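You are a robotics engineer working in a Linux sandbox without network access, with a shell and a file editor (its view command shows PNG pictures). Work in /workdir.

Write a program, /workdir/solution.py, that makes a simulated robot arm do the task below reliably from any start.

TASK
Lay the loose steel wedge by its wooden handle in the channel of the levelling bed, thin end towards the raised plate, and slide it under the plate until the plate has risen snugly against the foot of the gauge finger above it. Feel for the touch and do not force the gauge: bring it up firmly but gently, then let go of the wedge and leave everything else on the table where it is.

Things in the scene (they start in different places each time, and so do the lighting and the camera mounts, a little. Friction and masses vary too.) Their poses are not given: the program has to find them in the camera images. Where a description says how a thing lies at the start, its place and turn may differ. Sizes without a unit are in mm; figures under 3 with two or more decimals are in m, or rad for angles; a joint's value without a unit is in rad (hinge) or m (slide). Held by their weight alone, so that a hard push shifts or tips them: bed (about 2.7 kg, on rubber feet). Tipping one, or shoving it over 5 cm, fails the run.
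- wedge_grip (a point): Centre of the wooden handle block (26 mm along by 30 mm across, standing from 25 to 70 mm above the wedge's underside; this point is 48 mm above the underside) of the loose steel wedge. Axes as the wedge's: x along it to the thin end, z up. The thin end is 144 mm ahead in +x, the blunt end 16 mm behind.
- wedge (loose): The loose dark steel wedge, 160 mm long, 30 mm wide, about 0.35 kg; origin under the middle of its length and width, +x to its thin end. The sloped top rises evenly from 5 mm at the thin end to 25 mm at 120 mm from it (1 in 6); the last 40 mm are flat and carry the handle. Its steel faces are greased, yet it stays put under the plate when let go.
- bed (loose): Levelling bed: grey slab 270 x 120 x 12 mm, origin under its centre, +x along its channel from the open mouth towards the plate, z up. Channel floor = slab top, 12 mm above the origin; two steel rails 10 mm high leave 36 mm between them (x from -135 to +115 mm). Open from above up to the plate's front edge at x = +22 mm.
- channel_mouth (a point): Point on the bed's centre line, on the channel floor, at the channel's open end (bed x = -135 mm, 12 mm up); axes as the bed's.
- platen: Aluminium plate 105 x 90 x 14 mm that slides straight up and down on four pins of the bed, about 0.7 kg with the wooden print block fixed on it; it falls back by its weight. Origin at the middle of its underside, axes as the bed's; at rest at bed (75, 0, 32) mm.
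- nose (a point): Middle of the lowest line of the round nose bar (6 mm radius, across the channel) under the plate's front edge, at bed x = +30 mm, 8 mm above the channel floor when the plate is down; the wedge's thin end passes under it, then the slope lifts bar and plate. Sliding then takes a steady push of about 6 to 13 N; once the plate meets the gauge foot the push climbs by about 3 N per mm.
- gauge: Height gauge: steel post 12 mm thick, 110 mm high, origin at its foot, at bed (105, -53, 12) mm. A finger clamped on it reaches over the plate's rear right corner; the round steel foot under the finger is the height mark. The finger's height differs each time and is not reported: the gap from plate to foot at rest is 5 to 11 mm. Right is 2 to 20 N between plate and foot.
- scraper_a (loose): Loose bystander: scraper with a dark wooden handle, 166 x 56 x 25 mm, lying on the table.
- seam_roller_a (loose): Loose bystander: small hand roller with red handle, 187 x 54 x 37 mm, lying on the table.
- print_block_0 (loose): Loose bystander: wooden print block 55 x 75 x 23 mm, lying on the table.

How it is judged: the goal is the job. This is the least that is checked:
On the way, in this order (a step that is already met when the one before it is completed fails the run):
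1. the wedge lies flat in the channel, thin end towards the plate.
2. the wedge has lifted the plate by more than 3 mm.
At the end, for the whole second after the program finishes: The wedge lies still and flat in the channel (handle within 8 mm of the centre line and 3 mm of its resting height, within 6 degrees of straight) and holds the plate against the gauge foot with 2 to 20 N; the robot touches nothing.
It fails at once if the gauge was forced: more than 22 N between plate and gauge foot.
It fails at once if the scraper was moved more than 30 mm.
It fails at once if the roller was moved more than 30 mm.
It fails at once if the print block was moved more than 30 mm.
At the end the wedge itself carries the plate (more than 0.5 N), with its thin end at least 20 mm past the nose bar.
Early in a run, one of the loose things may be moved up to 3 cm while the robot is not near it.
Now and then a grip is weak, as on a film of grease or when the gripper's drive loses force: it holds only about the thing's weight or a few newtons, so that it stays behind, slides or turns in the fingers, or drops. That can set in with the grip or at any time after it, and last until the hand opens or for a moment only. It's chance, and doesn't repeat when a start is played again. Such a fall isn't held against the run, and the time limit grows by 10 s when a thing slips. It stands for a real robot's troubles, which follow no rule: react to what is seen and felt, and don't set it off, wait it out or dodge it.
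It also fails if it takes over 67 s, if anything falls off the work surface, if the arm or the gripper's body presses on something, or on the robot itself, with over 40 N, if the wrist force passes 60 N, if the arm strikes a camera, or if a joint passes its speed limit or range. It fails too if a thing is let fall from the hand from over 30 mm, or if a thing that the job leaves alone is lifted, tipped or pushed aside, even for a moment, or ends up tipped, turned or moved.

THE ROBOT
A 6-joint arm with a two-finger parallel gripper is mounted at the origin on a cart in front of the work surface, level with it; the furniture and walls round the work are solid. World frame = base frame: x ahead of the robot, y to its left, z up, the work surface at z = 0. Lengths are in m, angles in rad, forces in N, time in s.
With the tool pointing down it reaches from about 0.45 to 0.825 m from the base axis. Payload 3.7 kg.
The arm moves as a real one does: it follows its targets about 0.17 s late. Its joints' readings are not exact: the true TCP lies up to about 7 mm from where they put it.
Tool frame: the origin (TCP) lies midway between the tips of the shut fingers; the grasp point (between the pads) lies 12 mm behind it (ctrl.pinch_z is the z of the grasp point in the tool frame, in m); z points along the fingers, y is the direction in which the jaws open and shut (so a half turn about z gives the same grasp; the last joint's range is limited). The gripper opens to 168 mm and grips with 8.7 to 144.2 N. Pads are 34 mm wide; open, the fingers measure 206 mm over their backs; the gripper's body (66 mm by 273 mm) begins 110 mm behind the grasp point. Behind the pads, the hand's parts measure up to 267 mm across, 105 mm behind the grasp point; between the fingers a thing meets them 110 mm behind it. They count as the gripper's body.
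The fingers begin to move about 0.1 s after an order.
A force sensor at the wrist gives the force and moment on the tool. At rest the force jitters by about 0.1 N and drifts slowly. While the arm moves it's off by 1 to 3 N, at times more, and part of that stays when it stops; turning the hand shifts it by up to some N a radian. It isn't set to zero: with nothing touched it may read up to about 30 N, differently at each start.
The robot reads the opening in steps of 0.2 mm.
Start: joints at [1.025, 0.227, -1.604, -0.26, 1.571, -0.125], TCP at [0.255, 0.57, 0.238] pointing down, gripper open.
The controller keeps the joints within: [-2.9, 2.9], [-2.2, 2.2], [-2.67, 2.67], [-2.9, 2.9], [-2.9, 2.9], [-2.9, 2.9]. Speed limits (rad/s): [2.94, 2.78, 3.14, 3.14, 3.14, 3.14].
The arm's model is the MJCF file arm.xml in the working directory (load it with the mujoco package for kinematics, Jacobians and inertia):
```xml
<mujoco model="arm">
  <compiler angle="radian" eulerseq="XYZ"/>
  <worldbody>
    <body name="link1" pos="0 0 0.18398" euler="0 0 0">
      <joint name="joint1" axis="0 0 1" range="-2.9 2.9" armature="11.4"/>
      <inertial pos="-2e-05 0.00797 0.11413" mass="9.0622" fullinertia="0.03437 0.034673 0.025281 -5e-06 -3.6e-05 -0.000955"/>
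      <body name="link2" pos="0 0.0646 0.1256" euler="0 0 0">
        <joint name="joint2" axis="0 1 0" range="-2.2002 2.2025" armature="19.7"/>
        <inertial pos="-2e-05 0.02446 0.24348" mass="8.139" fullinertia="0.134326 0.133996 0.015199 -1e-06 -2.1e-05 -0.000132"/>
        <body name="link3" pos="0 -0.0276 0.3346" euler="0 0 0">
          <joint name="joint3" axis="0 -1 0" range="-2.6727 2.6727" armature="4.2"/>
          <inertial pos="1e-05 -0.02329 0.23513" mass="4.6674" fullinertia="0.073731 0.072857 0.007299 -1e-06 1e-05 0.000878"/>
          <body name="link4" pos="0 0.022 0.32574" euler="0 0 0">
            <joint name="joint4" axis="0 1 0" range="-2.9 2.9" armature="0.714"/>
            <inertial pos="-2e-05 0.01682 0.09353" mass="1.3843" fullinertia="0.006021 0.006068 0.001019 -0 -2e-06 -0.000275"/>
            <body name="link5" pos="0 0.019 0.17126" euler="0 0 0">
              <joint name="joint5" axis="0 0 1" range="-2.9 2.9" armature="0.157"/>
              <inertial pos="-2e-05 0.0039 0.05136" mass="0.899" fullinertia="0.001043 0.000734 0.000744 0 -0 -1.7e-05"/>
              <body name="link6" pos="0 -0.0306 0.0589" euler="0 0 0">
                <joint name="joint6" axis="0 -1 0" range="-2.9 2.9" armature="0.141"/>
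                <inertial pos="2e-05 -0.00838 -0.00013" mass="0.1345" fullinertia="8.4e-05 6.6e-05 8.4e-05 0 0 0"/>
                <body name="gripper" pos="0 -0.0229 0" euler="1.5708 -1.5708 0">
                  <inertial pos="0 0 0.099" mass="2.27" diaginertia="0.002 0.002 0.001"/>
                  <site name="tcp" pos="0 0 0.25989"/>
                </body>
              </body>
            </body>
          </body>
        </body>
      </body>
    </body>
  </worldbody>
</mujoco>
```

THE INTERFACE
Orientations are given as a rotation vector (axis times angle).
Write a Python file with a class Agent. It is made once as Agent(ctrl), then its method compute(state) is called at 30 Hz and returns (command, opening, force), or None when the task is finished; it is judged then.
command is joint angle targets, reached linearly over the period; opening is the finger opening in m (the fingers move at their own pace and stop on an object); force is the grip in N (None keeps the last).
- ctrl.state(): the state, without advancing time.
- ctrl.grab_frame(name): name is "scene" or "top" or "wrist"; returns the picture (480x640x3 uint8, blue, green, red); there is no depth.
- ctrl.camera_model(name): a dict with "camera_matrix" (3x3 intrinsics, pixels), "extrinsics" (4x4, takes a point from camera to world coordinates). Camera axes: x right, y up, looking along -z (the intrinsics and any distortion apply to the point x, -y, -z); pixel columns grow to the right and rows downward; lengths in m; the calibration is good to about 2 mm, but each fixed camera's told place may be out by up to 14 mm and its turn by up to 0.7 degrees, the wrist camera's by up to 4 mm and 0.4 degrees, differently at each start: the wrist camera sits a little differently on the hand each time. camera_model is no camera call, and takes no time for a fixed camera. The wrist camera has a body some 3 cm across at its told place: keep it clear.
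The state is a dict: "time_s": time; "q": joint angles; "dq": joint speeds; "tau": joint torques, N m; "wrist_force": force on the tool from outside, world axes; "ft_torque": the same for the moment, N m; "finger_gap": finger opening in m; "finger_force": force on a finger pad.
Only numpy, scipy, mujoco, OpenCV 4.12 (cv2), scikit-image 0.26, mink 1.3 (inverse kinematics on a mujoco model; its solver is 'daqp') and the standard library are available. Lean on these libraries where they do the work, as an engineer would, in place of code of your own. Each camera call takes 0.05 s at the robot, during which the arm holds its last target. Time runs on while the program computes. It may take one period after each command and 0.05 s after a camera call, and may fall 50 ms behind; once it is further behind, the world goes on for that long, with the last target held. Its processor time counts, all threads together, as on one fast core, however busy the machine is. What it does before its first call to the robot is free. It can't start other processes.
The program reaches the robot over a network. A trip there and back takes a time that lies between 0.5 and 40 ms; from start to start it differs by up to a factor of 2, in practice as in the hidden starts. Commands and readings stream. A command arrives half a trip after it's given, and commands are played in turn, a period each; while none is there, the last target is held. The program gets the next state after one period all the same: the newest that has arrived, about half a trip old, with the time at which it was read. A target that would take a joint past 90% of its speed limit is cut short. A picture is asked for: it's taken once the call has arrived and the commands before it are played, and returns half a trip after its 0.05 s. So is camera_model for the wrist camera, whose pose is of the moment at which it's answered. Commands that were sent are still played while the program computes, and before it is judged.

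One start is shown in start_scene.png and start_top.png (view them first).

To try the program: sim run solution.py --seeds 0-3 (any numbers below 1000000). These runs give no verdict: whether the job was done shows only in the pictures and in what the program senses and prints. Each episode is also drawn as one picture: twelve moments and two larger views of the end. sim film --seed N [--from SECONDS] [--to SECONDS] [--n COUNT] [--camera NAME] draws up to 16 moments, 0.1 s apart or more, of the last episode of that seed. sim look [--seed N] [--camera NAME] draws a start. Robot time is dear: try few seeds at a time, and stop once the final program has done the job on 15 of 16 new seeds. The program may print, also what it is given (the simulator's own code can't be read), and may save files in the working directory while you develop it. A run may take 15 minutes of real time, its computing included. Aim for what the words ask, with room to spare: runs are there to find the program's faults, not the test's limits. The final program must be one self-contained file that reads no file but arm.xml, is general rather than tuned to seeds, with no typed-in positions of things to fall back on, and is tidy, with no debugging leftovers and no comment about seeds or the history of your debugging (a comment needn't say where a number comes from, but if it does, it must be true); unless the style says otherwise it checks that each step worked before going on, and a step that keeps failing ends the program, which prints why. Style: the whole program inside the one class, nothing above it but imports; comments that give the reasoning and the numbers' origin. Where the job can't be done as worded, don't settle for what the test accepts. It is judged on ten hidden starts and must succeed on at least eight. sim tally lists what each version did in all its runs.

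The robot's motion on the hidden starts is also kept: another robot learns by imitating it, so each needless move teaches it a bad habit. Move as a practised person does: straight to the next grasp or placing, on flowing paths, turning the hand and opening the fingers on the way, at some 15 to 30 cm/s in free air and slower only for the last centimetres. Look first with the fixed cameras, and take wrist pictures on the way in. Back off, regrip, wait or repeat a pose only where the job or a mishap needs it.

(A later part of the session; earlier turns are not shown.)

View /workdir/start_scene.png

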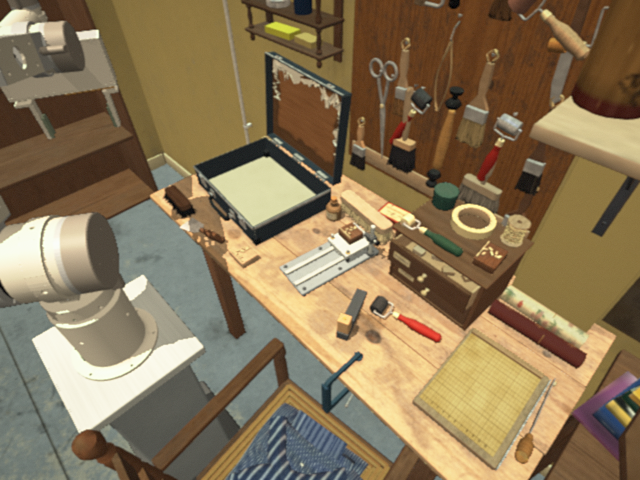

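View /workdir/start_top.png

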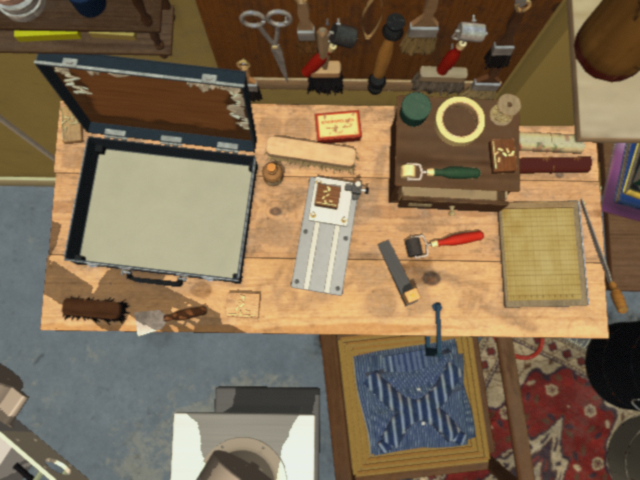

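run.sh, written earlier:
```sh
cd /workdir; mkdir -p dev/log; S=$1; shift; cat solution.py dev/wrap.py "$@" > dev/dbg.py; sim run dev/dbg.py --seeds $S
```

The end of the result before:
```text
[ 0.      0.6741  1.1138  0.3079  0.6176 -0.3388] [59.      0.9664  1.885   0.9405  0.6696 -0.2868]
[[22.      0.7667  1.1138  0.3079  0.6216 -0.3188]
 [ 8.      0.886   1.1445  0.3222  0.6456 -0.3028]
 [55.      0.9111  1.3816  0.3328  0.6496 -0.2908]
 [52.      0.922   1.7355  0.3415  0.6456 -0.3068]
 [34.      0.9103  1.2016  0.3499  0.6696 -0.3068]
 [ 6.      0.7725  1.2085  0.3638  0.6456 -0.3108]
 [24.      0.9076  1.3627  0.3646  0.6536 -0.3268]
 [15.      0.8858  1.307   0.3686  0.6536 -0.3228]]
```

```bash
cd /workdir; rm -f dev/m.png dev/m2.png; sed -i 's/T.append(I\[:360\])/T.append(cv2.resize(I[:360],None,fx=.75,fy=.75,interpolation=3))/; s/%3)/%4)/; s/rows\[i:i+3\]) for i in range(0,len(rows),3)/rows[i:i+4]) for i in range(0,len(rows),4)/' dev/show.py; bash dev/run.sh 2,5,11,32 && python dev/show.py -4 -3 -2 -1
```

View /workdir/dev/m.png

```text
seed 2: stopped at 3.53 s: the program stopped with an error, or used up its computing time (3.53 s, 0.28 s of it while the program computed)
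  peaks (forces smoothed over 0.04 s; joint_speed as a share of its limit): {'wrist_N': 1.53, 'joint_speed': 0.27}
  printed:
    Traceback (most recent call last):
      File "/workdir/dev/dbg.py", line 876, in compute
        r = super().compute(st)
      File "/workdir/dev/dbg.py", line 83, in compute
        return next(self.script, None)
      File "/workdir/dev/dbg.py", line 98, in job
        yield from self.reach()
      File "/workdir/dev/dbg.py", line 135, in reach
        while self.strokes and not self.wedge_in_sight():
                                   ~~~~~~~~~~~~~~~~~~~^^
      File "/workdir/dev/dbg.py", line 645, in wedge_in_sight
        camera = SimpleNamespace(projection=self.projection(self.wrist_matrix, self.hand() @ self.mount))
                                            ^^^^^^^^^^^^^^^
    AttributeError: 'Agent' object has no attribute 'projection'. Did you mean: 'project'?
      grasp [-90.  10.] 0.055 room 0.044 [ 0.515 -0.303 -0.     3.454] [ 0.539 -0.179 -0.    -0.18 ]
    0.00 reach 
    3.52  
    log 2188752389
seed 5: stopped at 3.80 s: the program stopped with an error, or used up its computing time (3.8 s, 0.26 s of it while the program computed)
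  peaks (forces smoothed over 0.04 s; joint_speed as a share of its limit): {'wrist_N': 1.7, 'joint_speed': 0.25}
  printed:
    Traceback (most recent call last):
      File "/workdir/dev/dbg.py", line 876, in compute
        r = super().compute(st)
      File "/workdir/dev/dbg.py", line 83, in compute
        return next(self.script, None)
      File "/workdir/dev/dbg.py", line 98, in job
        yield from self.reach()
      File "/workdir/dev/dbg.py", line 135, in reach
        while self.strokes and not self.wedge_in_sight():
                                   ~~~~~~~~~~~~~~~~~~~^^
      File "/workdir/dev/dbg.py", line 645, in wedge_in_sight
        camera = SimpleNamespace(projection=self.projection(self.wrist_matrix, self.hand() @ self.mount))
                                            ^^^^^^^^^^^^^^^
    AttributeError: 'Agent' object has no attribute 'projection'. Did you mean: 'project'?
      grasp [ 90. -10.] 0.055 room 0.088 [ 0.366 -0.374 -0.     5.885] [ 0.53  -0.17  -0.    -0.105]
    0.00 reach 
    3.79  
    log 2188755128
seed 11: stopped at 3.75 s: the program stopped with an error, or used up its computing time (3.75 s, 0.25 s of it while the program computed)
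  peaks (forces smoothed over 0.04 s; joint_speed as a share of its limit): {'wrist_N': 1.6, 'joint_speed': 0.23}
  printed:
    Traceback (most recent call last):
      File "/workdir/dev/dbg.py", line 876, in compute
        r = super().compute(st)
      File "/workdir/dev/dbg.py", line 83, in compute
        return next(self.script, None)
      File "/workdir/dev/dbg.py", line 98, in job
        yield from self.reach()
      File "/workdir/dev/dbg.py", line 135, in reach
        while self.strokes and not self.wedge_in_sight():
                                   ~~~~~~~~~~~~~~~~~~~^^
      File "/workdir/dev/dbg.py", line 645, in wedge_in_sight
        camera = SimpleNamespace(projection=self.projection(self.wrist_matrix, self.hand() @ self.mount))
                                            ^^^^^^^^^^^^^^^
    AttributeError: 'Agent' object has no attribute 'projection'. Did you mean: 'project'?
      grasp [ 90. -30.] 0.067 room 0.011 [ 0.555 -0.402 -0.     3.864] [ 0.51  -0.185 -0.    -0.202]
    0.00 reach 
    3.74  
    log 2188754543
seed 32: stopped at 3.64 s: the program stopped with an error, or used up its computing time (3.64 s, 0.27 s of it while the program computed)
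  peaks (forces smoothed over 0.04 s; joint_speed as a share of its limit): {'wrist_N': 1.55, 'joint_speed': 0.3}
  printed:
    Traceback (most recent call last):
      File "/workdir/dev/dbg.py", line 876, in compute
        r = super().compute(st)
      File "/workdir/dev/dbg.py", line 83, in compute
        return next(self.script, None)
      File "/workdir/dev/dbg.py", line 98, in job
        yield from self.reach()
      File "/workdir/dev/dbg.py", line 135, in reach
        while self.strokes and not self.wedge_in_sight():
                                   ~~~~~~~~~~~~~~~~~~~^^
      File "/workdir/dev/dbg.py", line 645, in wedge_in_sight
        camera = SimpleNamespace(projection=self.projection(self.wrist_matrix, self.hand() @ self.mount))
                                            ^^^^^^^^^^^^^^^
    AttributeError: 'Agent' object has no attribute 'projection'. Did you mean: 'project'?
      grasp [ 0. 20.] 0.055 room 0.024 [ 0.558 -0.313 -0.     3.251] [ 0.542 -0.161 -0.    -0.081]
    0.00 reach 
    3.63  
    log 2188754233
seed 2 drawn, picture: /workdir/pics/film_14_2.png
seed 5 drawn, picture: /workdir/pics/film_14_5.png
seed 11 drawn, picture: /workdir/pics/film_14_11.png
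seed 32 drawn, picture: /workdir/pics/film_14_32.png
4 run
Traceback (most recent call last):
  File "/workdir/dev/show.py", line 24, in <module>
    rows+=[rows[0]*0]*(-len(rows)%4)
           ~~~~^^^
IndexError: list index out of range
```

```text
The path /workdir/dev/m.png does not exist. Please provide a valid path.
```

```bash
cd /workdir; rm -f dev/log/21887*; python - <<'E'
s=open('solution.py').read()
s=s.replace('''projection=matrix @ np.diag([1, -1, -1]) @ np.linalg.inv(camera)[:3])
''','''projection=self.projection(matrix, camera))

    @staticmethod
    def projection(matrix, camera):
        return matrix @ np.diag([1, -1, -1]) @ np.linalg.inv(camera)[:3]
''')
open('solution.py','w').write(s)
E
cat > dev/lint.py <<'E'
import ast,sys,symtable,builtins
sys.path.insert(0,'.');import solution
src=open('solution.py').read();N=[n for n in ast.walk(ast.parse(src)) if isinstance(n,ast.Attribute) and getattr(n.value,'id','')=='self']
st={n.attr for n in N if isinstance(n.ctx,ast.Store)}|set(vars(solution.Agent));ld={n.attr for n in N if isinstance(n.ctx,ast.Load)}
bad=ld-st
def walk(t):
    for y in t.get_symbols():
        if y.is_global() and y.is_referenced() and not hasattr(builtins,y.get_name()) and not hasattr(solution,y.get_name()): bad.add(y.get_name())
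    for c in t.get_children(): walk(c)
walk(symtable.symtable(src,'s','exec'))
print('undefined',bad,'unused',{a for a in st-ld if a[0]!='_'},'longest',max(map(len,src.splitlines())));sys.exit(bool(bad))
E
sed -i 's/^cd \/workdir;/cd \/workdir; python dev\/lint.py || exit 1;/' dev/run.sh; bash dev/run.sh 2,5,11,32 && python dev/show.py -4 -3 -2 -1
```

View /workdir/dev/m.png

```text
undefined set() unused {'compute', 'ON_TABLE'} longest 122
seed 2: ran (21.0 s, 0.35 s of it while the program computed)
  peaks (forces smoothed over 0.04 s; joint_speed as a share of its limit): {'wrist_N': 21.59, 'joint_speed': 0.46}
  printed:
      grasp [-90.  10.] 0.055 room 0.044 [ 0.515 -0.303 -0.     3.454] [ 0.539 -0.179 -0.    -0.18 ]
    0.00 reach 
      fit wedge 0.84 [ 499.4 -312.6   -9.4] [198.5   0.    0. ]
      grasp [-90.  10.] 0.055 room 0.045 [ 0.499 -0.313 -0.009  3.465] [ 0.539 -0.179 -0.009 -0.18 ]
      fit wedge 0.92 [ 500.1 -308.9   -8.7] [197.9   0.    0. ]
    5.42 grasp 
      fit wedge 0.89 [ 501.4 -308.6   -6.2] [197.5   0.    0. ]
    5.85 lift [0. 0.]
      fit wedge 0.91 [ 499.5 -307.2    8.9] [-162.5   -0.2   -0.3]
    6.39 carry 
      fit bed 0.79 [ 530.2 -153.3   -8.4] [-11.5   0.    0. ]
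      fit wedge 0.96 [ 400.5 -166.1   51. ] [ 6.7  0.1 -0.2]
      fit bed 0.79 [ 530.6 -153.1   -8.6] [-11.3   0.    0. ]
      fit wedge 0.97 [ 398.5 -128.    51.8] [-11.4  -0.2  -0.1]
    10.66 lay 
    13.12 slide 
    The plate is against the gauge: the push climbed from 5.6 to 14.4 N.
    18.69 finish 
      fit wedge 0.81 [ 481.5 -140.9   -3.3] [-10.5   0.4   0. ]
    19.62  
    log 2190208221
seed 5: ran (19.69 s, 0.33 s of it while the program computed)
  peaks (forces smoothed over 0.04 s; joint_speed as a share of its limit): {'wrist_N': 15.76, 'joint_speed': 0.25}
  printed:
      grasp [ 90. -10.] 0.055 room 0.088 [ 0.366 -0.374 -0.     5.885] [ 0.53  -0.17  -0.    -0.105]
    0.00 reach 
      fit wedge 0.78 [ 362.3 -347.9   -7.6] [336.1   0.    0. ]
      grasp [ 90. -10.] 0.055 room 0.090 [ 0.362 -0.348 -0.008  5.866] [ 0.53  -0.17  -0.008 -0.105]
      fit wedge 0.73 [ 363.4 -346.9   -7.9] [336.2   0.    0. ]
    5.82 grasp 
      fit wedge 0.96 [ 365.7 -349.7  -16. ] [336.   0.   0.]
    6.25 lift [-0.00365912  0.00161581]
      fit wedge 0.94 [ 359.1 -343.9    6.4] [-23.9   0.4   0.3]
    7.13 carry 
      fit bed 0.77 [ 532.2 -165.7   -9.8] [-6.1  0.   0. ]
      fit wedge 0.99 [ 385.3 -200.1   61.1] [-9.8  0.  -0.1]
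      fit bed 0.72 [ 531.3 -168.   -11.1] [-6.2  0.   0. ]
      fit wedge 1.00 [ 394.3 -151.1   55.3] [-5.9 -0.1 -0.1]
    9.63 lay 
    11.33 slide 
    The plate is against the gauge: the push climbed from 3.6 to 9.3 N.
    17.37 finish 
      fit wedge 0.92 [ 486.7 -163.2   -1.8] [-6.2  0.1  0. ]
    18.30  
    log 2190210648
seed 11: stopped at 8.45 s: the force at the wrist passed 60 N (8.45 s, 0.72 s of it while the program computed)
  peaks (forces smoothed over 0.04 s; joint_speed as a share of its limit): {'wrist_N': 67.46, 'joint_speed': 0.61}
  printed:
      grasp [ 90. -30.] 0.067 room 0.011 [ 0.555 -0.402 -0.     3.864] [ 0.51  -0.185 -0.    -0.202]
    0.00 reach 
      fit wedge 0.42 [ 566.2 -433.   -16.2] [221.1   0.    0. ]
    Mishap: the wedge is not where it was expected
    3.78 put_down 
    4.59 look_again 
      fit bed 0.56 [ 518.  -196.2   10.9] [-11.7   0.    0. ]
      fit wedge 0.80 [ 564.5 -424.3  -13.6] [221.5  -1.5  -0.8]
      fit wedge 0.76 [ 564.6 -424.1  -12.8] [221.5  -1.3  -1.4]
      fit wedge 0.31 [ 456.5 -520.6    2.8] [401.1   0.3   0.6]
      fit wedge 0.63 [ 563.3 -421.6   -9.1] [222.2  -0.5 -12.7]
      fit wedge 0.80 [ 564.3 -424.1  -13.5] [221.7  -1.5  -1.1]
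      fit wedge 0.34 [ 563.5 -420.8   -5.5] [222.    0.7 -30.7]
      fit wedge 0.34 [ 445.8 -528.2    3.4] [400.8  -0.6  11.7]
      fit wedge 0.32 [ 446.8 -529.9   -3.3] [43.  1. 16.]
      fit wedge 0.79 [ 564.6 -424.2  -13. ] [221.5  -1.4  -0.9]
      fit wedge 0.78 [ 564.3 -424.2  -14.1] [221.6  -1.6  -0.9]
      fit wedge 0.67 [ 566.9 -424.6   -7.8] [220.9   0.    0. ]
      grasp [ 90. -30.] 0.067 room -0.009 [ 0.564 -0.424 -0.014  3.868] [ 0.518 -0.196  0.011 -0.204]
    5.96 reach 
      fit wedge 0.88 [ 565.1 -425.8  -18.1] [221.4  -2.5  -0.1]
      grasp [ 90. -30.] 0.067 room -0.006 [ 0.565 -0.426 -0.018  3.864] [ 0.518 -0.196 -0.004 -0.204]
      fit wedge 0.89 [ 568.7 -427.2  -17.3] [220.5  -2.   -0.2]
    Mishap: the hand bumped into something
    8.39 put_down 
seed 32: ran (42.27 s, 1.67 s of it while the program computed)
  peaks (forces smoothed over 0.04 s; joint_speed as a share of its limit): {'wrist_N': 34.26, 'joint_speed': 0.87}
  printed:
      grasp [ 0. 20.] 0.055 room 0.024 [ 0.558 -0.313 -0.     3.251] [ 0.542 -0.161 -0.    -0.081]
    0.00 reach 
      fit wedge 0.38 [ 574.  -354.9   -4.4] [183.5   0.    0. ]
    Mishap: the wedge is not where it was expected
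    3.77 put_down 
    4.59 look_again 
      fit bed 0.88 [ 536.3 -185.9   -4.3] [-5.6  0.   0. ]
      fit wedge 0.82 [ 576.7 -346.8   -2.7] [185.3  -0.5   1.9]
      fit wedge 0.56 [ 424.3 -360.3   -6.9] [ 5.3 -5.9 -1.2]
      fit wedge 0.53 [ 423.7 -360.1   -0.5] [365.1  -3.1  -3. ]
      fit wedge 0.53 [ 424.1 -363.6   -2.3] [ 6.5 -3.8 -7.2]
      fit wedge 0.46 [ 576.5 -346.2    3.9] [185.5   2.7  -3.2]
      fit wedge 0.82 [ 576.6 -346.8   -2.8] [185.4  -0.6   1.8]
      fit wedge 0.85 [ 576.5 -344.9   -1.2] [186.3   0.3   0.6]
      fit wedge 0.51 [ 423.7 -360.6    0.5] [365.3  -2.7  -4.4]
      fit wedge 0.31 [ 422.9 -360.1    7.6] [ 6.1 -0.5 26.8]
      fit wedge 0.82 [ 576.6 -346.8   -2.8] [185.4  -0.5   1.9]
      fit wedge 0.81 [ 576.6 -345.5   -2.8] [185.9   0.    0. ]
      grasp [ 0. 10.] 0.067 room 0.011 [ 0.577 -0.346 -0.003  3.245] [ 0.536 -0.186 -0.004 -0.098]
    5.66 reach 
      fit wedge 0.81 [ 576.9 -345.6   -3.8] [185.6   0.    0. ]
      grasp [ 0. 30.] 0.067 room 0.026 [ 0.577 -0.346 -0.004  3.238] [ 0.536 -0.186 -0.001 -0.098]
      fit wedge 0.77 [ 578.5 -343.2   -5.9] [185.9   0.    0. ]
    8.34 grasp 
      fit wedge 0.83 [ 582.5 -343.3   -7.8] [186.   0.   0.]
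    8.78 lift [0. 0.]
      fit wedge 0.82 [ 581.7 -342.3   11.5] [-174.    -0.2   -0.2]
    9.32 carry 
      fit bed 0.09 [ 511.2 -169.6  -20.3] [9.2 0.  0. ]
    Mishap: the bed is not where it was expected
    11.81 put_down 
    15.49 look_again 
      fit bed 0.74 [ 536.4 -188.3   -6.6] [-5.6  0.   0. ]
      fit wedge 0.46 [ 405.8 -172.1   -0.1] [-10.8   0.7 -40.1]
      fit wedge 0.41 [ 406.2 -172.7    6. ] [-9.4 11.4 -7.9]
      fit wedge 0.37 [ 405.5 -167.1   -4.3] [-13.    1.1 -31.2]
      fit wedge 0.91 [ 408.9 -183.7   13.7] [ -5.2   0.4 -61.1]
      fit wedge 0.47 [ 414.1 -177.5   30.9] [-3.6 11.8  0.7]
      fit wedge 0.87 [ 408.4 -183.3   11.9] [ -5.3   0.3 -60.8]
      fit wedge 0.21 [ 420.7 -140.9    5.7] [-26.   -0.9  15.7]
      fit wedge 0.24 [ 415.  -162.1    6.8] [-16.4  -6.6  17.7]
      fit wedge 0.49 [ 415.8 -172.1   14.7] [-6.9 -7.4 12.7]
      fit wedge 0.91 [ 408.8 -183.7   13.9] [ -5.2   0.8 -61.2]
      fit wedge 0.28 [ 410.2 -171.8   14.3] [-12.1   0.    0. ]
      grasp [-90.   0.] 0.055 room 0.241 [ 0.409 -0.184  0.014 -0.09 ] [ 0.536 -0.188 -0.007 -0.097]
    16.59 reach 
      fit wedge 0.62 [ 408.8 -187.4   13.5] [ -5.7  -1.2 -58.2]
      grasp [-90.   0.] 0.055 room 0.232 [ 0.409 -0.187  0.013 -0.1  ] [ 0.536 -0.188 -0.007 -0.097]
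      fit wedge 0.89 [ 411.5 -193.6   20. ] [ -3.9  -0.5 -61.4]
    20.12 grasp 
      fit wedge 0.88 [ 411.8 -165.5   44.3] [-11.5   6.5 -60.6]
    20.56 lift [0.00016053 0.00190724]
      fit wedge 0.86 [ 408.2 -166.5   47.2] [-10.6   7.2 -41.6]
    21.44 carry 
      fit bed 0.63 [ 535.7 -183.    -1.7] [-7.6  0.   0. ]
      fit wedge 1.00 [ 413.3 -169.6   49.2] [-10.9   0.1  -2.3]
    Mishap: the wedge has shifted in the fingers
    21.93 put_down 
    24.89 look_again 
      fit bed 0.67 [ 536.7 -183.    -6.6] [-7.9  0.   0. ]
      fit wedge 0.72 [ 420.4 -167.3    9.6] [-10.9  -7.9   1.4]
      fit wedge 0.83 [ 422.5 -166.8    5.6] [-11.7 -11.6   0.9]
      fit wedge 0.72 [ 420.2 -167.5   10.4] [-10.8  -7.7   1.5]
      fit wedge 0.82 [ 422.8 -166.8    5.4] [-11.7 -12.    0.9]
      fit wedge 0.81 [ 422.8 -166.8    5.4] [-11.7 -11.9   0.9]
      fit wedge 0.60 [ 417.3 -165.7   -0.4] [-6.7 -3.1 -1.1]
      fit wedge 0.57 [ 410.5 -169.9   28.6] [-9.2 -0.2  4.1]
      fit wedge 0.27 [ 417.5 -147.4   19.6] [-23.    5.3  24.8]
      fit wedge 0.41 [ 419.4 -156.8    5.2] [-12.9  -2.1  32. ]
      fit wedge 0.81 [ 422.9 -166.8    5.3] [-11.8 -12.1   0.9]
      fit wedge 0.51 [ 414.8 -166.3    7.4] [-9.  0.  0.]
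      grasp [ 0. 20.] 0.055 room 0.162 [ 0.423 -0.167  0.005 -0.205] [ 0.537 -0.183 -0.007 -0.139]
    25.79 reach 
      fit wedge 0.87 [ 420.8 -166.5    4.2] [-10.1 -12.7   0.5]
      grasp [ 0. 20.] 0.055 room 0.163 [ 0.421 -0.166  0.004 -0.177] [ 0.537 -0.183 -0.007 -0.139]
      fit wedge 0.87 [ 420.3 -168.4    5. ] [-11.  -12.9  -0.2]
    29.15 grasp 
      fit wedge 0.87 [ 422.7 -169.3   14.4] [-11.3 -11.9  -1. ]
    29.58 lift [0. 0.]
      fit wedge 0.90 [ 419.4 -168.8   23.8] [-11.3  -7.9  -0.6]
    30.12 carry 
      fit bed 0.75 [ 535.4 -183.6   -5. ] [-7.8  0.   0. ]
      fit wedge 0.84 [ 417.  -168.6   54. ] [-10.6  -0.4  -0. ]
      fit bed 0.83 [ 535.6 -184.1   -5.9] [-7.8  0.   0. ]
      fit wedge 0.71 [ 400.1 -165.2   52.8] [-7.6 -0.1 -0.1]
    31.90 lay 
    33.03 slide 
    The plate is against the gauge: the push climbed from 4.9 to 12.5 N.
    39.93 finish 
      fit wedge 0.93 [ 490.  -177.7    2.7] [-8.   0.4 -0.4]
    40.83  
    log 2190208899
seed 2 drawn, picture: /workdir/pics/film_18_2.png
seed 5 drawn, picture: /workdir/pics/film_18_5.png
seed 11 drawn, picture: /workdir/pics/film_18_11.png
seed 32 drawn, picture: /workdir/pics/film_18_32.png
4 run
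```

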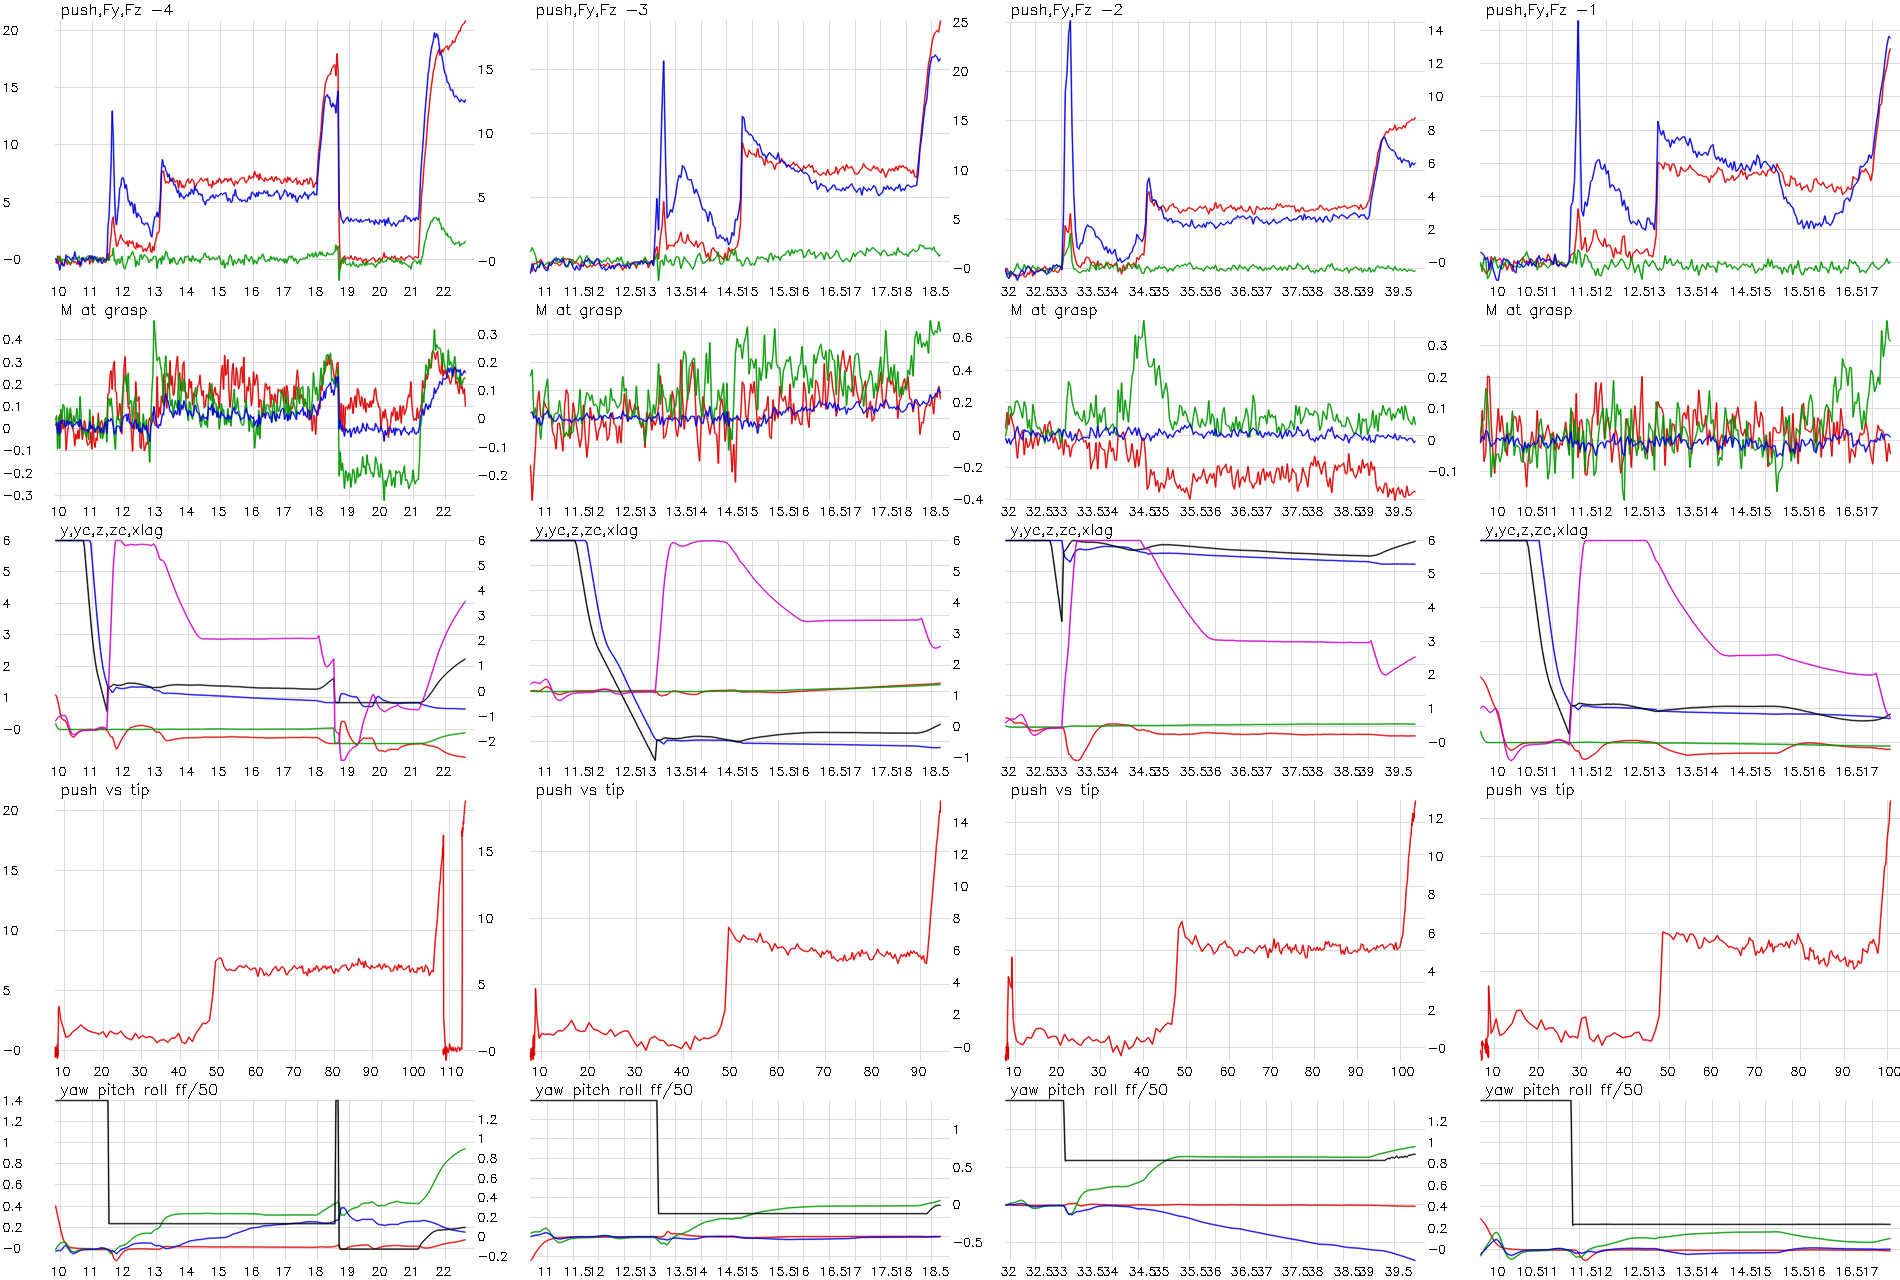

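```bash
cd /workdir; python dev/show.py 2190210648 2190208899
```

View /workdir/dev/m2.png

View /workdir/pics/film_18_11.png

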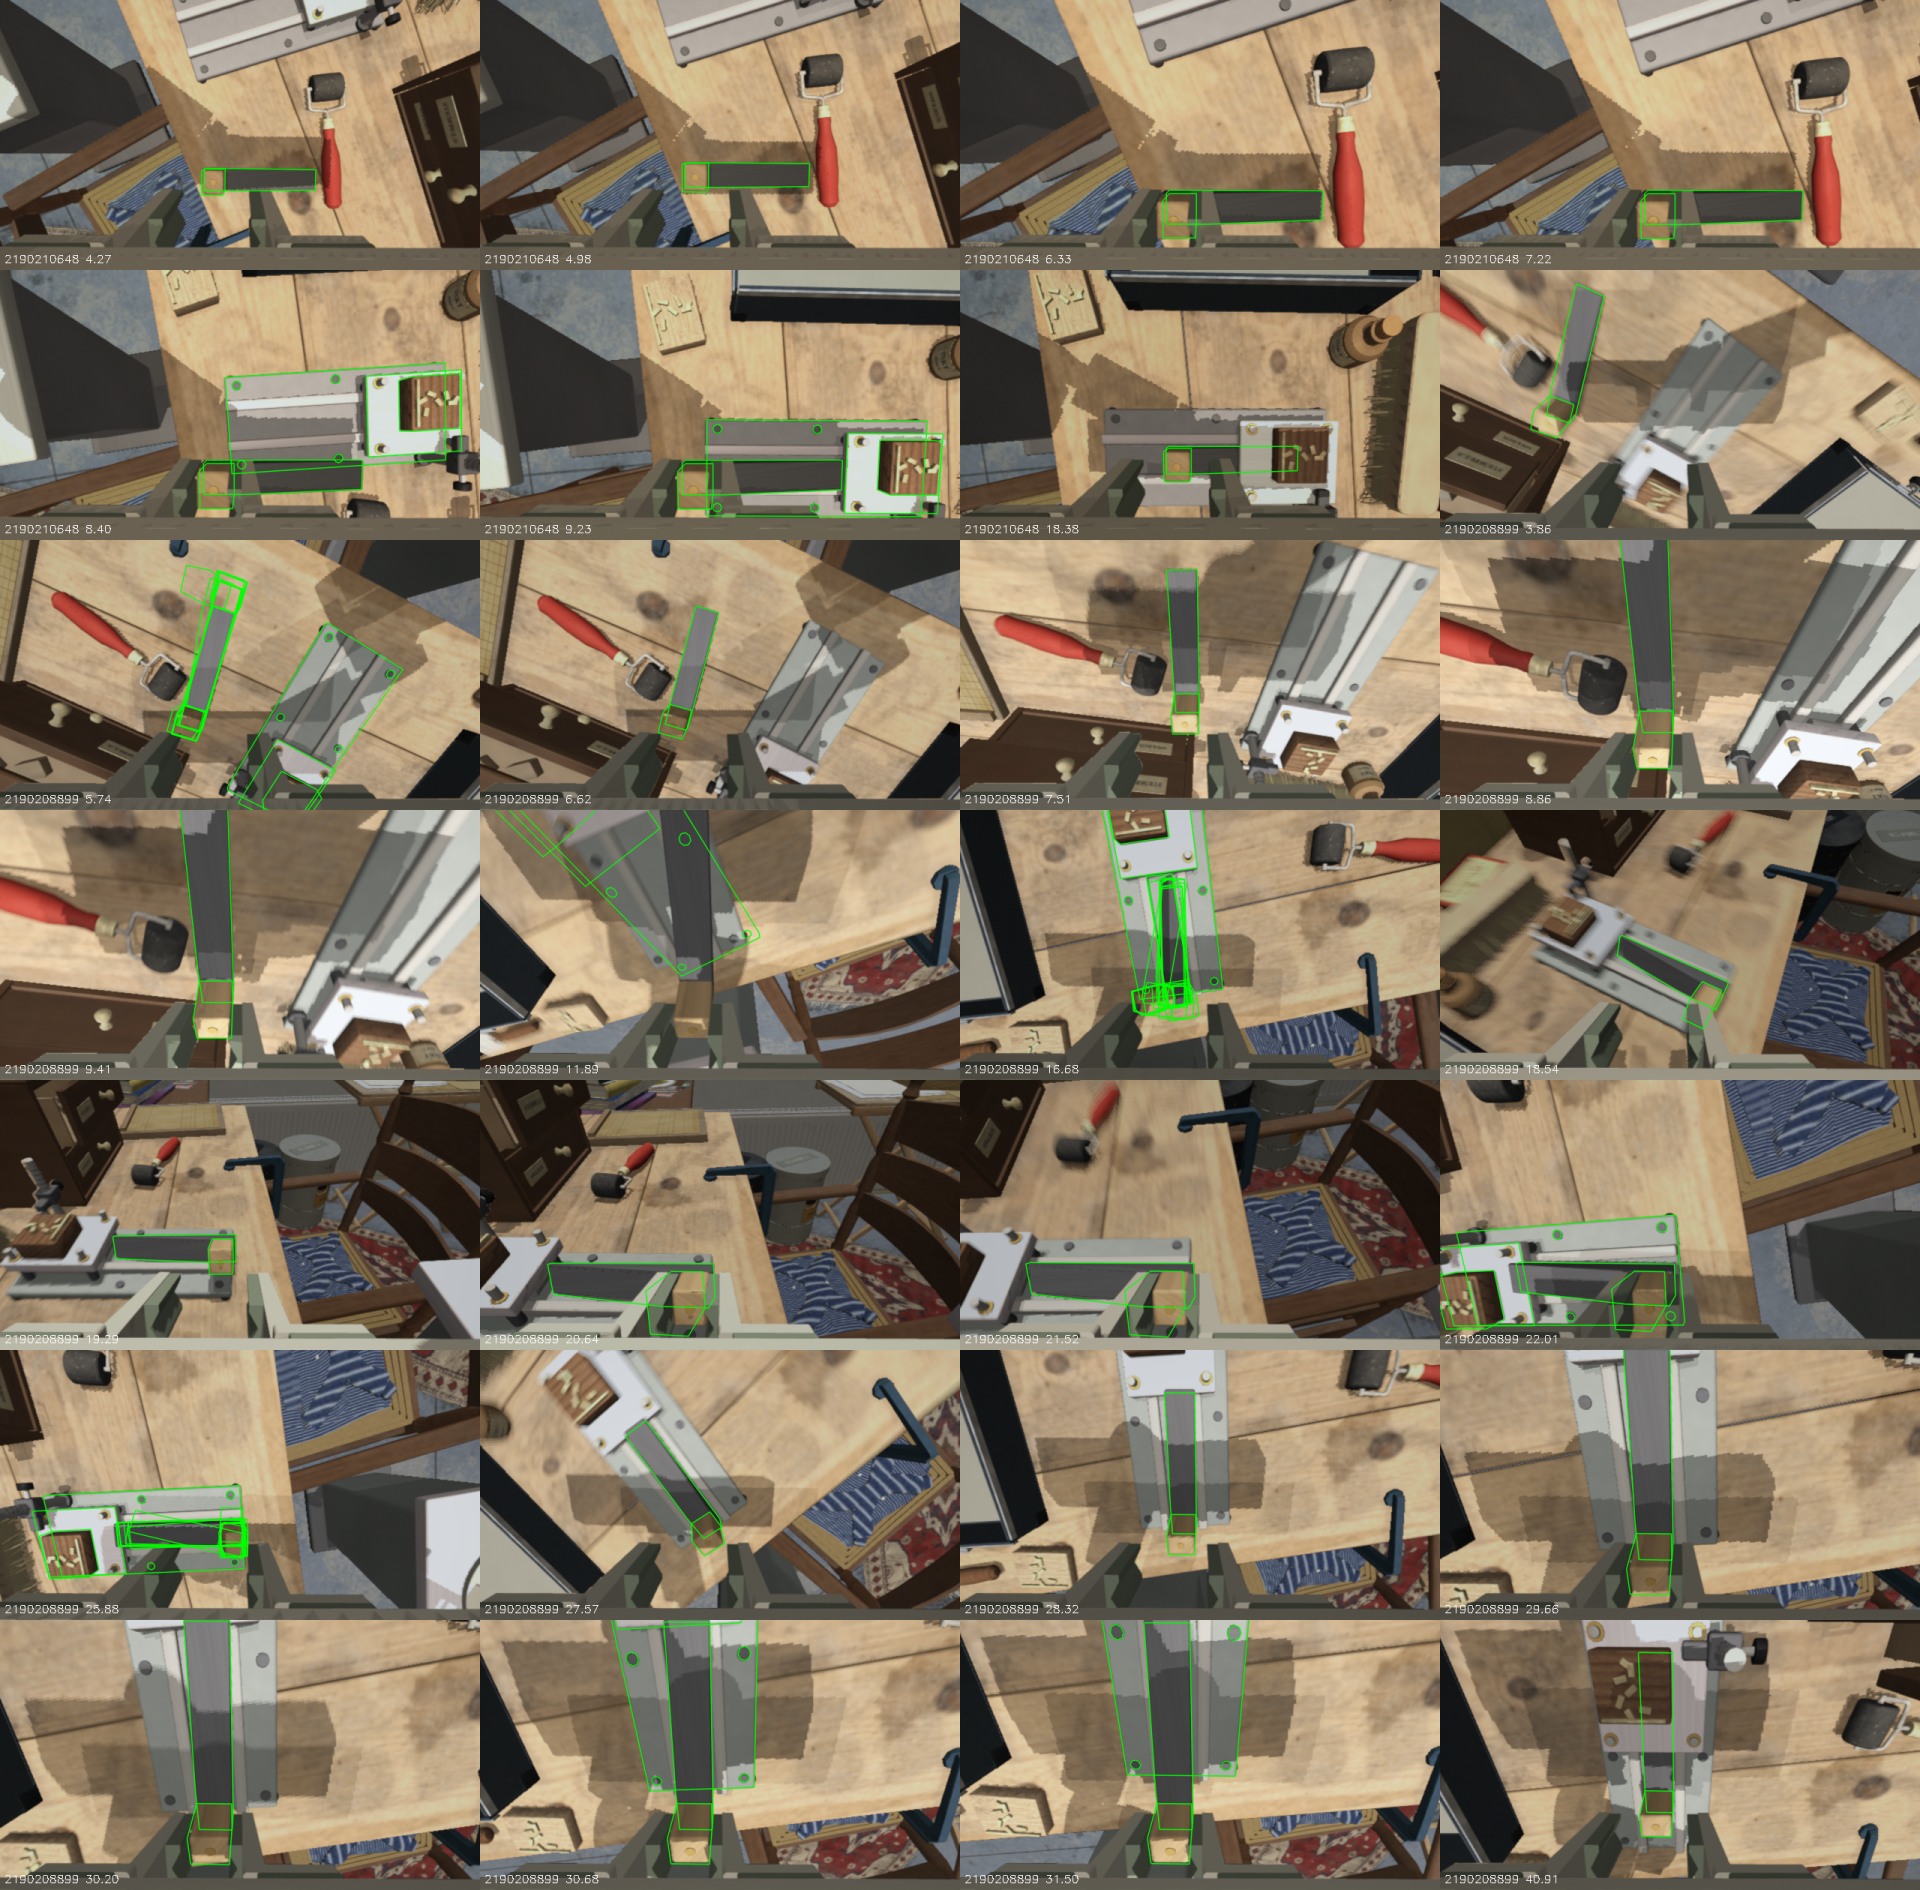

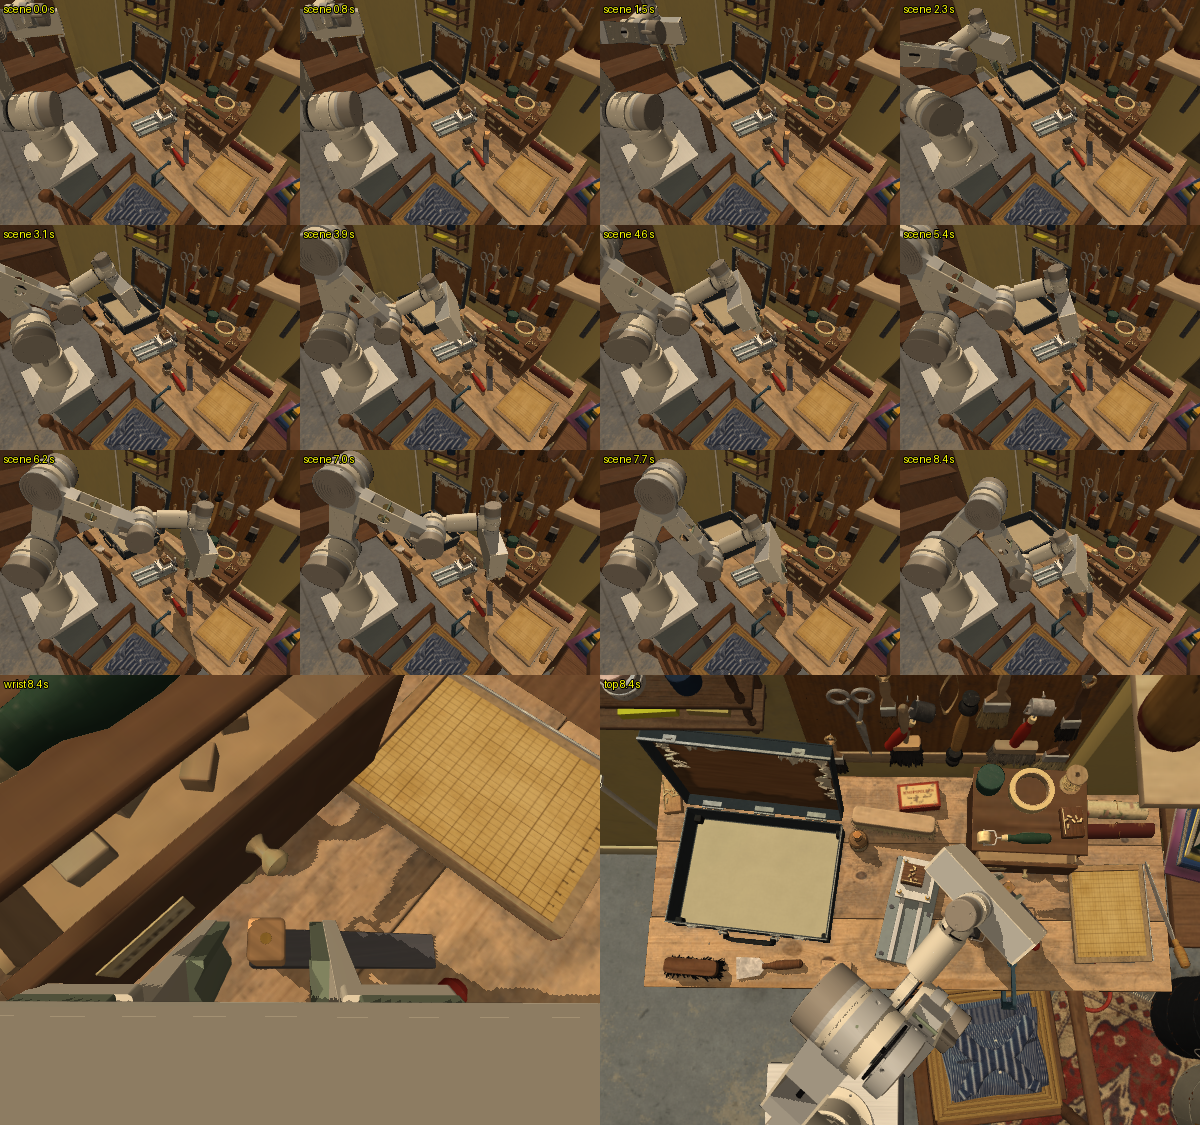

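```bash
cd /workdir; cat > dev/ed.py <<'E'
s=open('/workdir/solution.py').read()
def rep(a,b):
    global s
    assert s.count(a)==1,(s.count(a),a); s=s.replace(a,b)
def between(a,b,new):
    global s
    i=s.index(a);j=s.index(b,i) if b else len(s);s=s[:i]+new+s[j:]
def save(): open('/workdir/solution.py','w').write(s)
E
PYTHONPATH=dev python - <<'E'
from ed import *
between("        self.move(hover, self.time_to(hover), half_way","        self.way_out = self.find",'''        seconds = self.time_to(hover)
        turned = np.r_[self.goal()[:3], hover[3:]]
        self.move(turned, max(self.time_to(turned), seconds - 0.5))    # done early: turning blurs the pictures
        self.move(hover, seconds, half_way * max(0.0, least / np.hypot(*half_way) - 1))
        yield from self.play(leaving=0.6)
        self.move(self.hand_on_wedge(hold, back=0.095), 0.9)
        yield from self.await_sight(self.apply(self.frame(self.wedge), self.wedge_shape[0][0]))
        yield from self.insist(self.see_wedge, 0.07, range(-24, 25, 6))
        yield from self.wait(2 * self.DT)     # spreads the computing, so that the arm keeps moving
        if self.spotted:
            self.correct_survey(hold)
        hold = self.choose_grasp()
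        hover = self.hand_on_wedge(hold, back=0.095)
        self.move(hover, self.time_to(hover))
        yield from self.play(leaving=0.8)
        self.move(self.hand_on_wedge(hold), 1.5)
        yield from self.play(leaving=0.95)

        for _ in range(4):
            expected = self.wedge
            view = self.see_wedge(0.04, range(-18, 19, 6))
            if np.linalg.norm(self.wedge[:2] - expected[:2]) < 0.008:
                break
            # It has just been moved: stay above the handle until it is seen to lie still.
            former, hold = hold, self.choose_grasp()
            hover = self.hand_on_wedge(hold, back=0.055 if np.allclose(hold, former) else 0.095)
            self.move(hover, self.time_to(hover))
            yield from self.play(leaving=0.4)
''')
rep('''        view = self.wrist_view()
        self.see_wedge(view, 0.012, (-2, 0, 2))''','''        view = self.see_wedge(0.012, (-2, 0, 2))''')
rep("self.see_wedge(self.wrist_view(), 0.012, (0,))","yield from self.insist(self.see_wedge, 0.012, (0,))")
rep('''        yield from self.play(leaving=0.4)
        self.see_bed(0.06, range(-15, 16, 3))''','''        yield from self.play(leaving=0.5)
        yield from self.await_sight(self.apply(self.frame(self.bed), [(-0.1, 0, 0), (0, 0, 0)]))
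        yield from self.insist(self.see_bed, 0.06, range(-15, 16, 3))''')
rep("        self.see_bed(0.012, (0,))","        yield from self.insist(self.see_bed, 0.012, (0,))")
rep("        self.wedge = self.spot_wedge(top, scene, middle)\n","        self.spotted = self.spot_wedge(top, scene, middle)\n        self.wedge = self.spotted[0]\n")
rep('''        self.chest, self.chest_placed = self.spot_chest(top, middle), False
''','''        self.chest = self.spot_chest(top, middle)

    def correct_survey(self, hold):
        """Rid the bed and the chest of the top camera's error (up to 3 cm), as shown by the wedge."""
        (above, aslant), self.spotted = self.spotted, None
        error = self.wedge[:3] - above[:3]
        if self.room(self.body_points(self.pose_of(self.frame(above) @ hold))) < 0.045:
            # The wedge may also have been moved by 3 cm. This close to the chest that
            # matters, and a second picture from a fixed camera tells.
            quality, now = self.locate(self.fixed_view("scene"), self.wedge_shape, aslant, 0.04,
                                       [np.degrees(self.wedge[3] - above[3])])
            if quality > 0.3:
                error -= now[:3] - aslant[:3]
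        self.chest[:3] += error
        self.bed[:3] += error
''')
between("            aslant, _ = self.locate","    def spot_chest",'''            aslant, other = self.locate(scene, self.wedge_shape, pose, 0.07, (0,))
            found.append((above + aslant, pose, other))
        quality, *poses = max(found, key=lambda item: item[0])
        if quality < 0.8:
            raise self.GiveUp("the wedge is not to be seen")
        return poses

''')
rep('"""Search the whole bench for the wedge."""','"""Search the whole bench for the wedge: its pose as each of the two cameras has it."""')
between("    def wedge_in_sight","    def search_wedge",'''    def await_sight(self, points):
        """Move on until the wrist camera has the points sharp, and clear of the gripper."""
        def pixels(seconds_on):
            camera = self.hand(self.state["q"] + seconds_on * self.state["dq"]) @ self.mount
            return self.project(SimpleNamespace(projection=self.projection(self.wrist_matrix, camera)), points)

        while self.strokes:
            now = pixels(0.0)
            if ((now > (40, 10)) & (now < (600, 285))).all() and abs(pixels(0.01) - now).max() < 1.7:
                return
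            yield self.command()
            self.check_fingers()

    def insist(self, see, *arguments):
        """A look that fails is worth two more tries, further along the way."""
        for _ in range(2):
            try:
                return see(*arguments)
            except self.Mishap:
                yield from self.wait(0.25)
        return see(*arguments)

    def see_wedge(self, reach, turns):
        """Update the wedge's pose from a wrist picture, and return the picture."""
        view = self.wrist_view()
        self.mark_bed(view)
        quality, pose = self.locate(view, self.wedge_shape, self.wedge, reach, turns, self.freedom)
        if pose[2] < -0.011:      # lower than the arm's and the camera's errors (7 + 4 mm) can explain
            pose[2] = -0.011
            quality, pose = self.fit(view, self.wedge_shape, pose, self.ON_TABLE)
        if quality < 0.4:
            raise self.Mishap("the wedge is not where it was expected")
        self.wedge = pose
        return view

''')
rep("        slack = np.repeat((0.003, 0.03), 3)\n","        slack = np.repeat((0.003, 0.03), 3)\n")
rep("grey = sample(view.grey, offsets).clip(0.8 * table)    # or the red roller would outshine all","# Clipped, or the red roller and the blade's lit top would outshine its dim sides.\n        grey = sample(view.grey, offsets).clip(0.8 * table, 1.28 * table)")
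rep("range(-30, 31, 10)","range(-40, 41, 10)")
rep("            cost = (max(0.0, 0.03 - room) / 0.015) ** 2 + abs(lean) + 40 * higher + 0.6 * (turn == 0)\n",'''            if room < 0.006:
                continue
            cost = (max(0.0, 0.03 - room) / 0.015) ** 2 + abs(lean) + lean ** 2 + 40 * higher + 0.6 * (turn == 0)
''')
between('        """Points along the lower edges','    def room(','''        """Points along the sides of the gripper's body (66 x 273 mm, from 110 mm up), and its camera."""
        sides = itertools.product((-0.033, 0.033), np.linspace(-0.137, 0.137, 19), (0.11, 0.14, 0.17, 0.2, 0.24))
        return self.apply(self.frame(pose), [*sides, self.mount[:3, 3] + (0.02, 0, -0.02)])

''')
rep("no grasp of the handle is within reach","no grasp of the handle is within reach and clear of the chest of drawers")
rep("CARRY_Z = 0.065       # underside in flight: over the roller (37 mm) and the plate (46 mm)","CARRY_Z = 0.068       # underside in flight: over the roller (37 mm), the plate (46 mm) and its pins")
save()
E
python - <<'E'
s=open('/workdir/dev/wrap.py').read()
s=s.replace("            if r is None:\n","            if r is None or (ph == 'put_down' and s.L and s.L[-1]['ph'] != ph):\n")
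s=s.replace("            print('  fit',","            if s.ph != 'look_again': print('  fit',").replace("s.bed.round(3)[:4]); return H","np.degrees(s.wedge[4:]).round(), s.chest.round(3)[:3]); return H")
open('/workdir/dev/wrap.py','w').write(s)
E
cat > dev/refit.py <<'E'
from t4 import *
A=Agent(C(0));A.state=D['st']
def wv(A,V,i,mt):
    I,K,E,st=V[i];v=A.view(I,K,E);H=v.hand=E@np.linalg.inv(mt);pad=500*st['finger_gap']
    f=np.vstack([A.box((-18,18),(pad-2,pad+16),(-12,0)),A.box((-19,19),(pad-2,pad+28),(100,110))])
    A.hide(v,[(p,None) for p in(f,f*(1,-1,1),A.box((-33,33),(-137,137),(108,160)))],H);return v
if __name__=='__main__':
 for f in sorted(glob.glob('dev/log/2*.pkl')):
    L,V,F=pickle.load(open(f,'rb'));j=min(range(2,len(V)),key=lambda i:abs(V[i][3]['dq']).sum());mt=np.linalg.inv(A.hand(V[j][3]['q']))@V[j][2];o=[];seen=set()
    for vid,n,(q,p),p0 in F:
        if q<.35 or p[2]>0 or vid in seen: continue
        if n>2: o.append('B%.0f'%(p[2]*1e3));continue
        seen.add(vid);v=wv(A,V,vid,mt);g=np.r_[p[:2],-.004,p[3],0,0];q2,p2=A.locate(v,A.wedge_shape,g,.01,(0,),A.LEVEL);o.append('%.0f>%.0f(%.2f)'%(p[2]*1e3,p2[2]*1e3,q2))
    print(f[8:18],*o)
E
python dev/lint.py; python dev/refit.py
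```

```text
undefined set() unused {'compute'} longest 122
2183322115 -8>-8(0.88) -8>-8(0.88) -8>-8(0.89) -8>-6(0.97) -8>-8(0.91) -8>-7(0.90) -9>-9(0.88) -9>-7(0.97) -7>-7(0.91) -8>-7(0.91) -8>-8(0.88) -8>-6(0.97)
2183322944 -6>-6(0.83) -7>-7(0.87) -10>-8(0.91) B-4 B-4 -0>-4(0.45)
2183323287 -8>-8(0.56) -8>-8(0.80) -9>-8(0.81) B-9 B-10
2190208221 -9>-9(0.82) -9>-8(0.86) -6>-6(0.91) B-8 B-9 -3>-2(0.48)
2190208899 -4>-4(0.38) B-1 -3>-3(0.81) -4>-4(0.81) -6>-6(0.78) -8>-7(0.84) B-7 -0>-5(0.06) B-2 B-7 -0>-3(0.27) B-5 B-6
2190210648 -8>-6(0.73) -8>-6(0.69) -16>-11(0.95) B-10 B-11 -2>-9(0.51)
```

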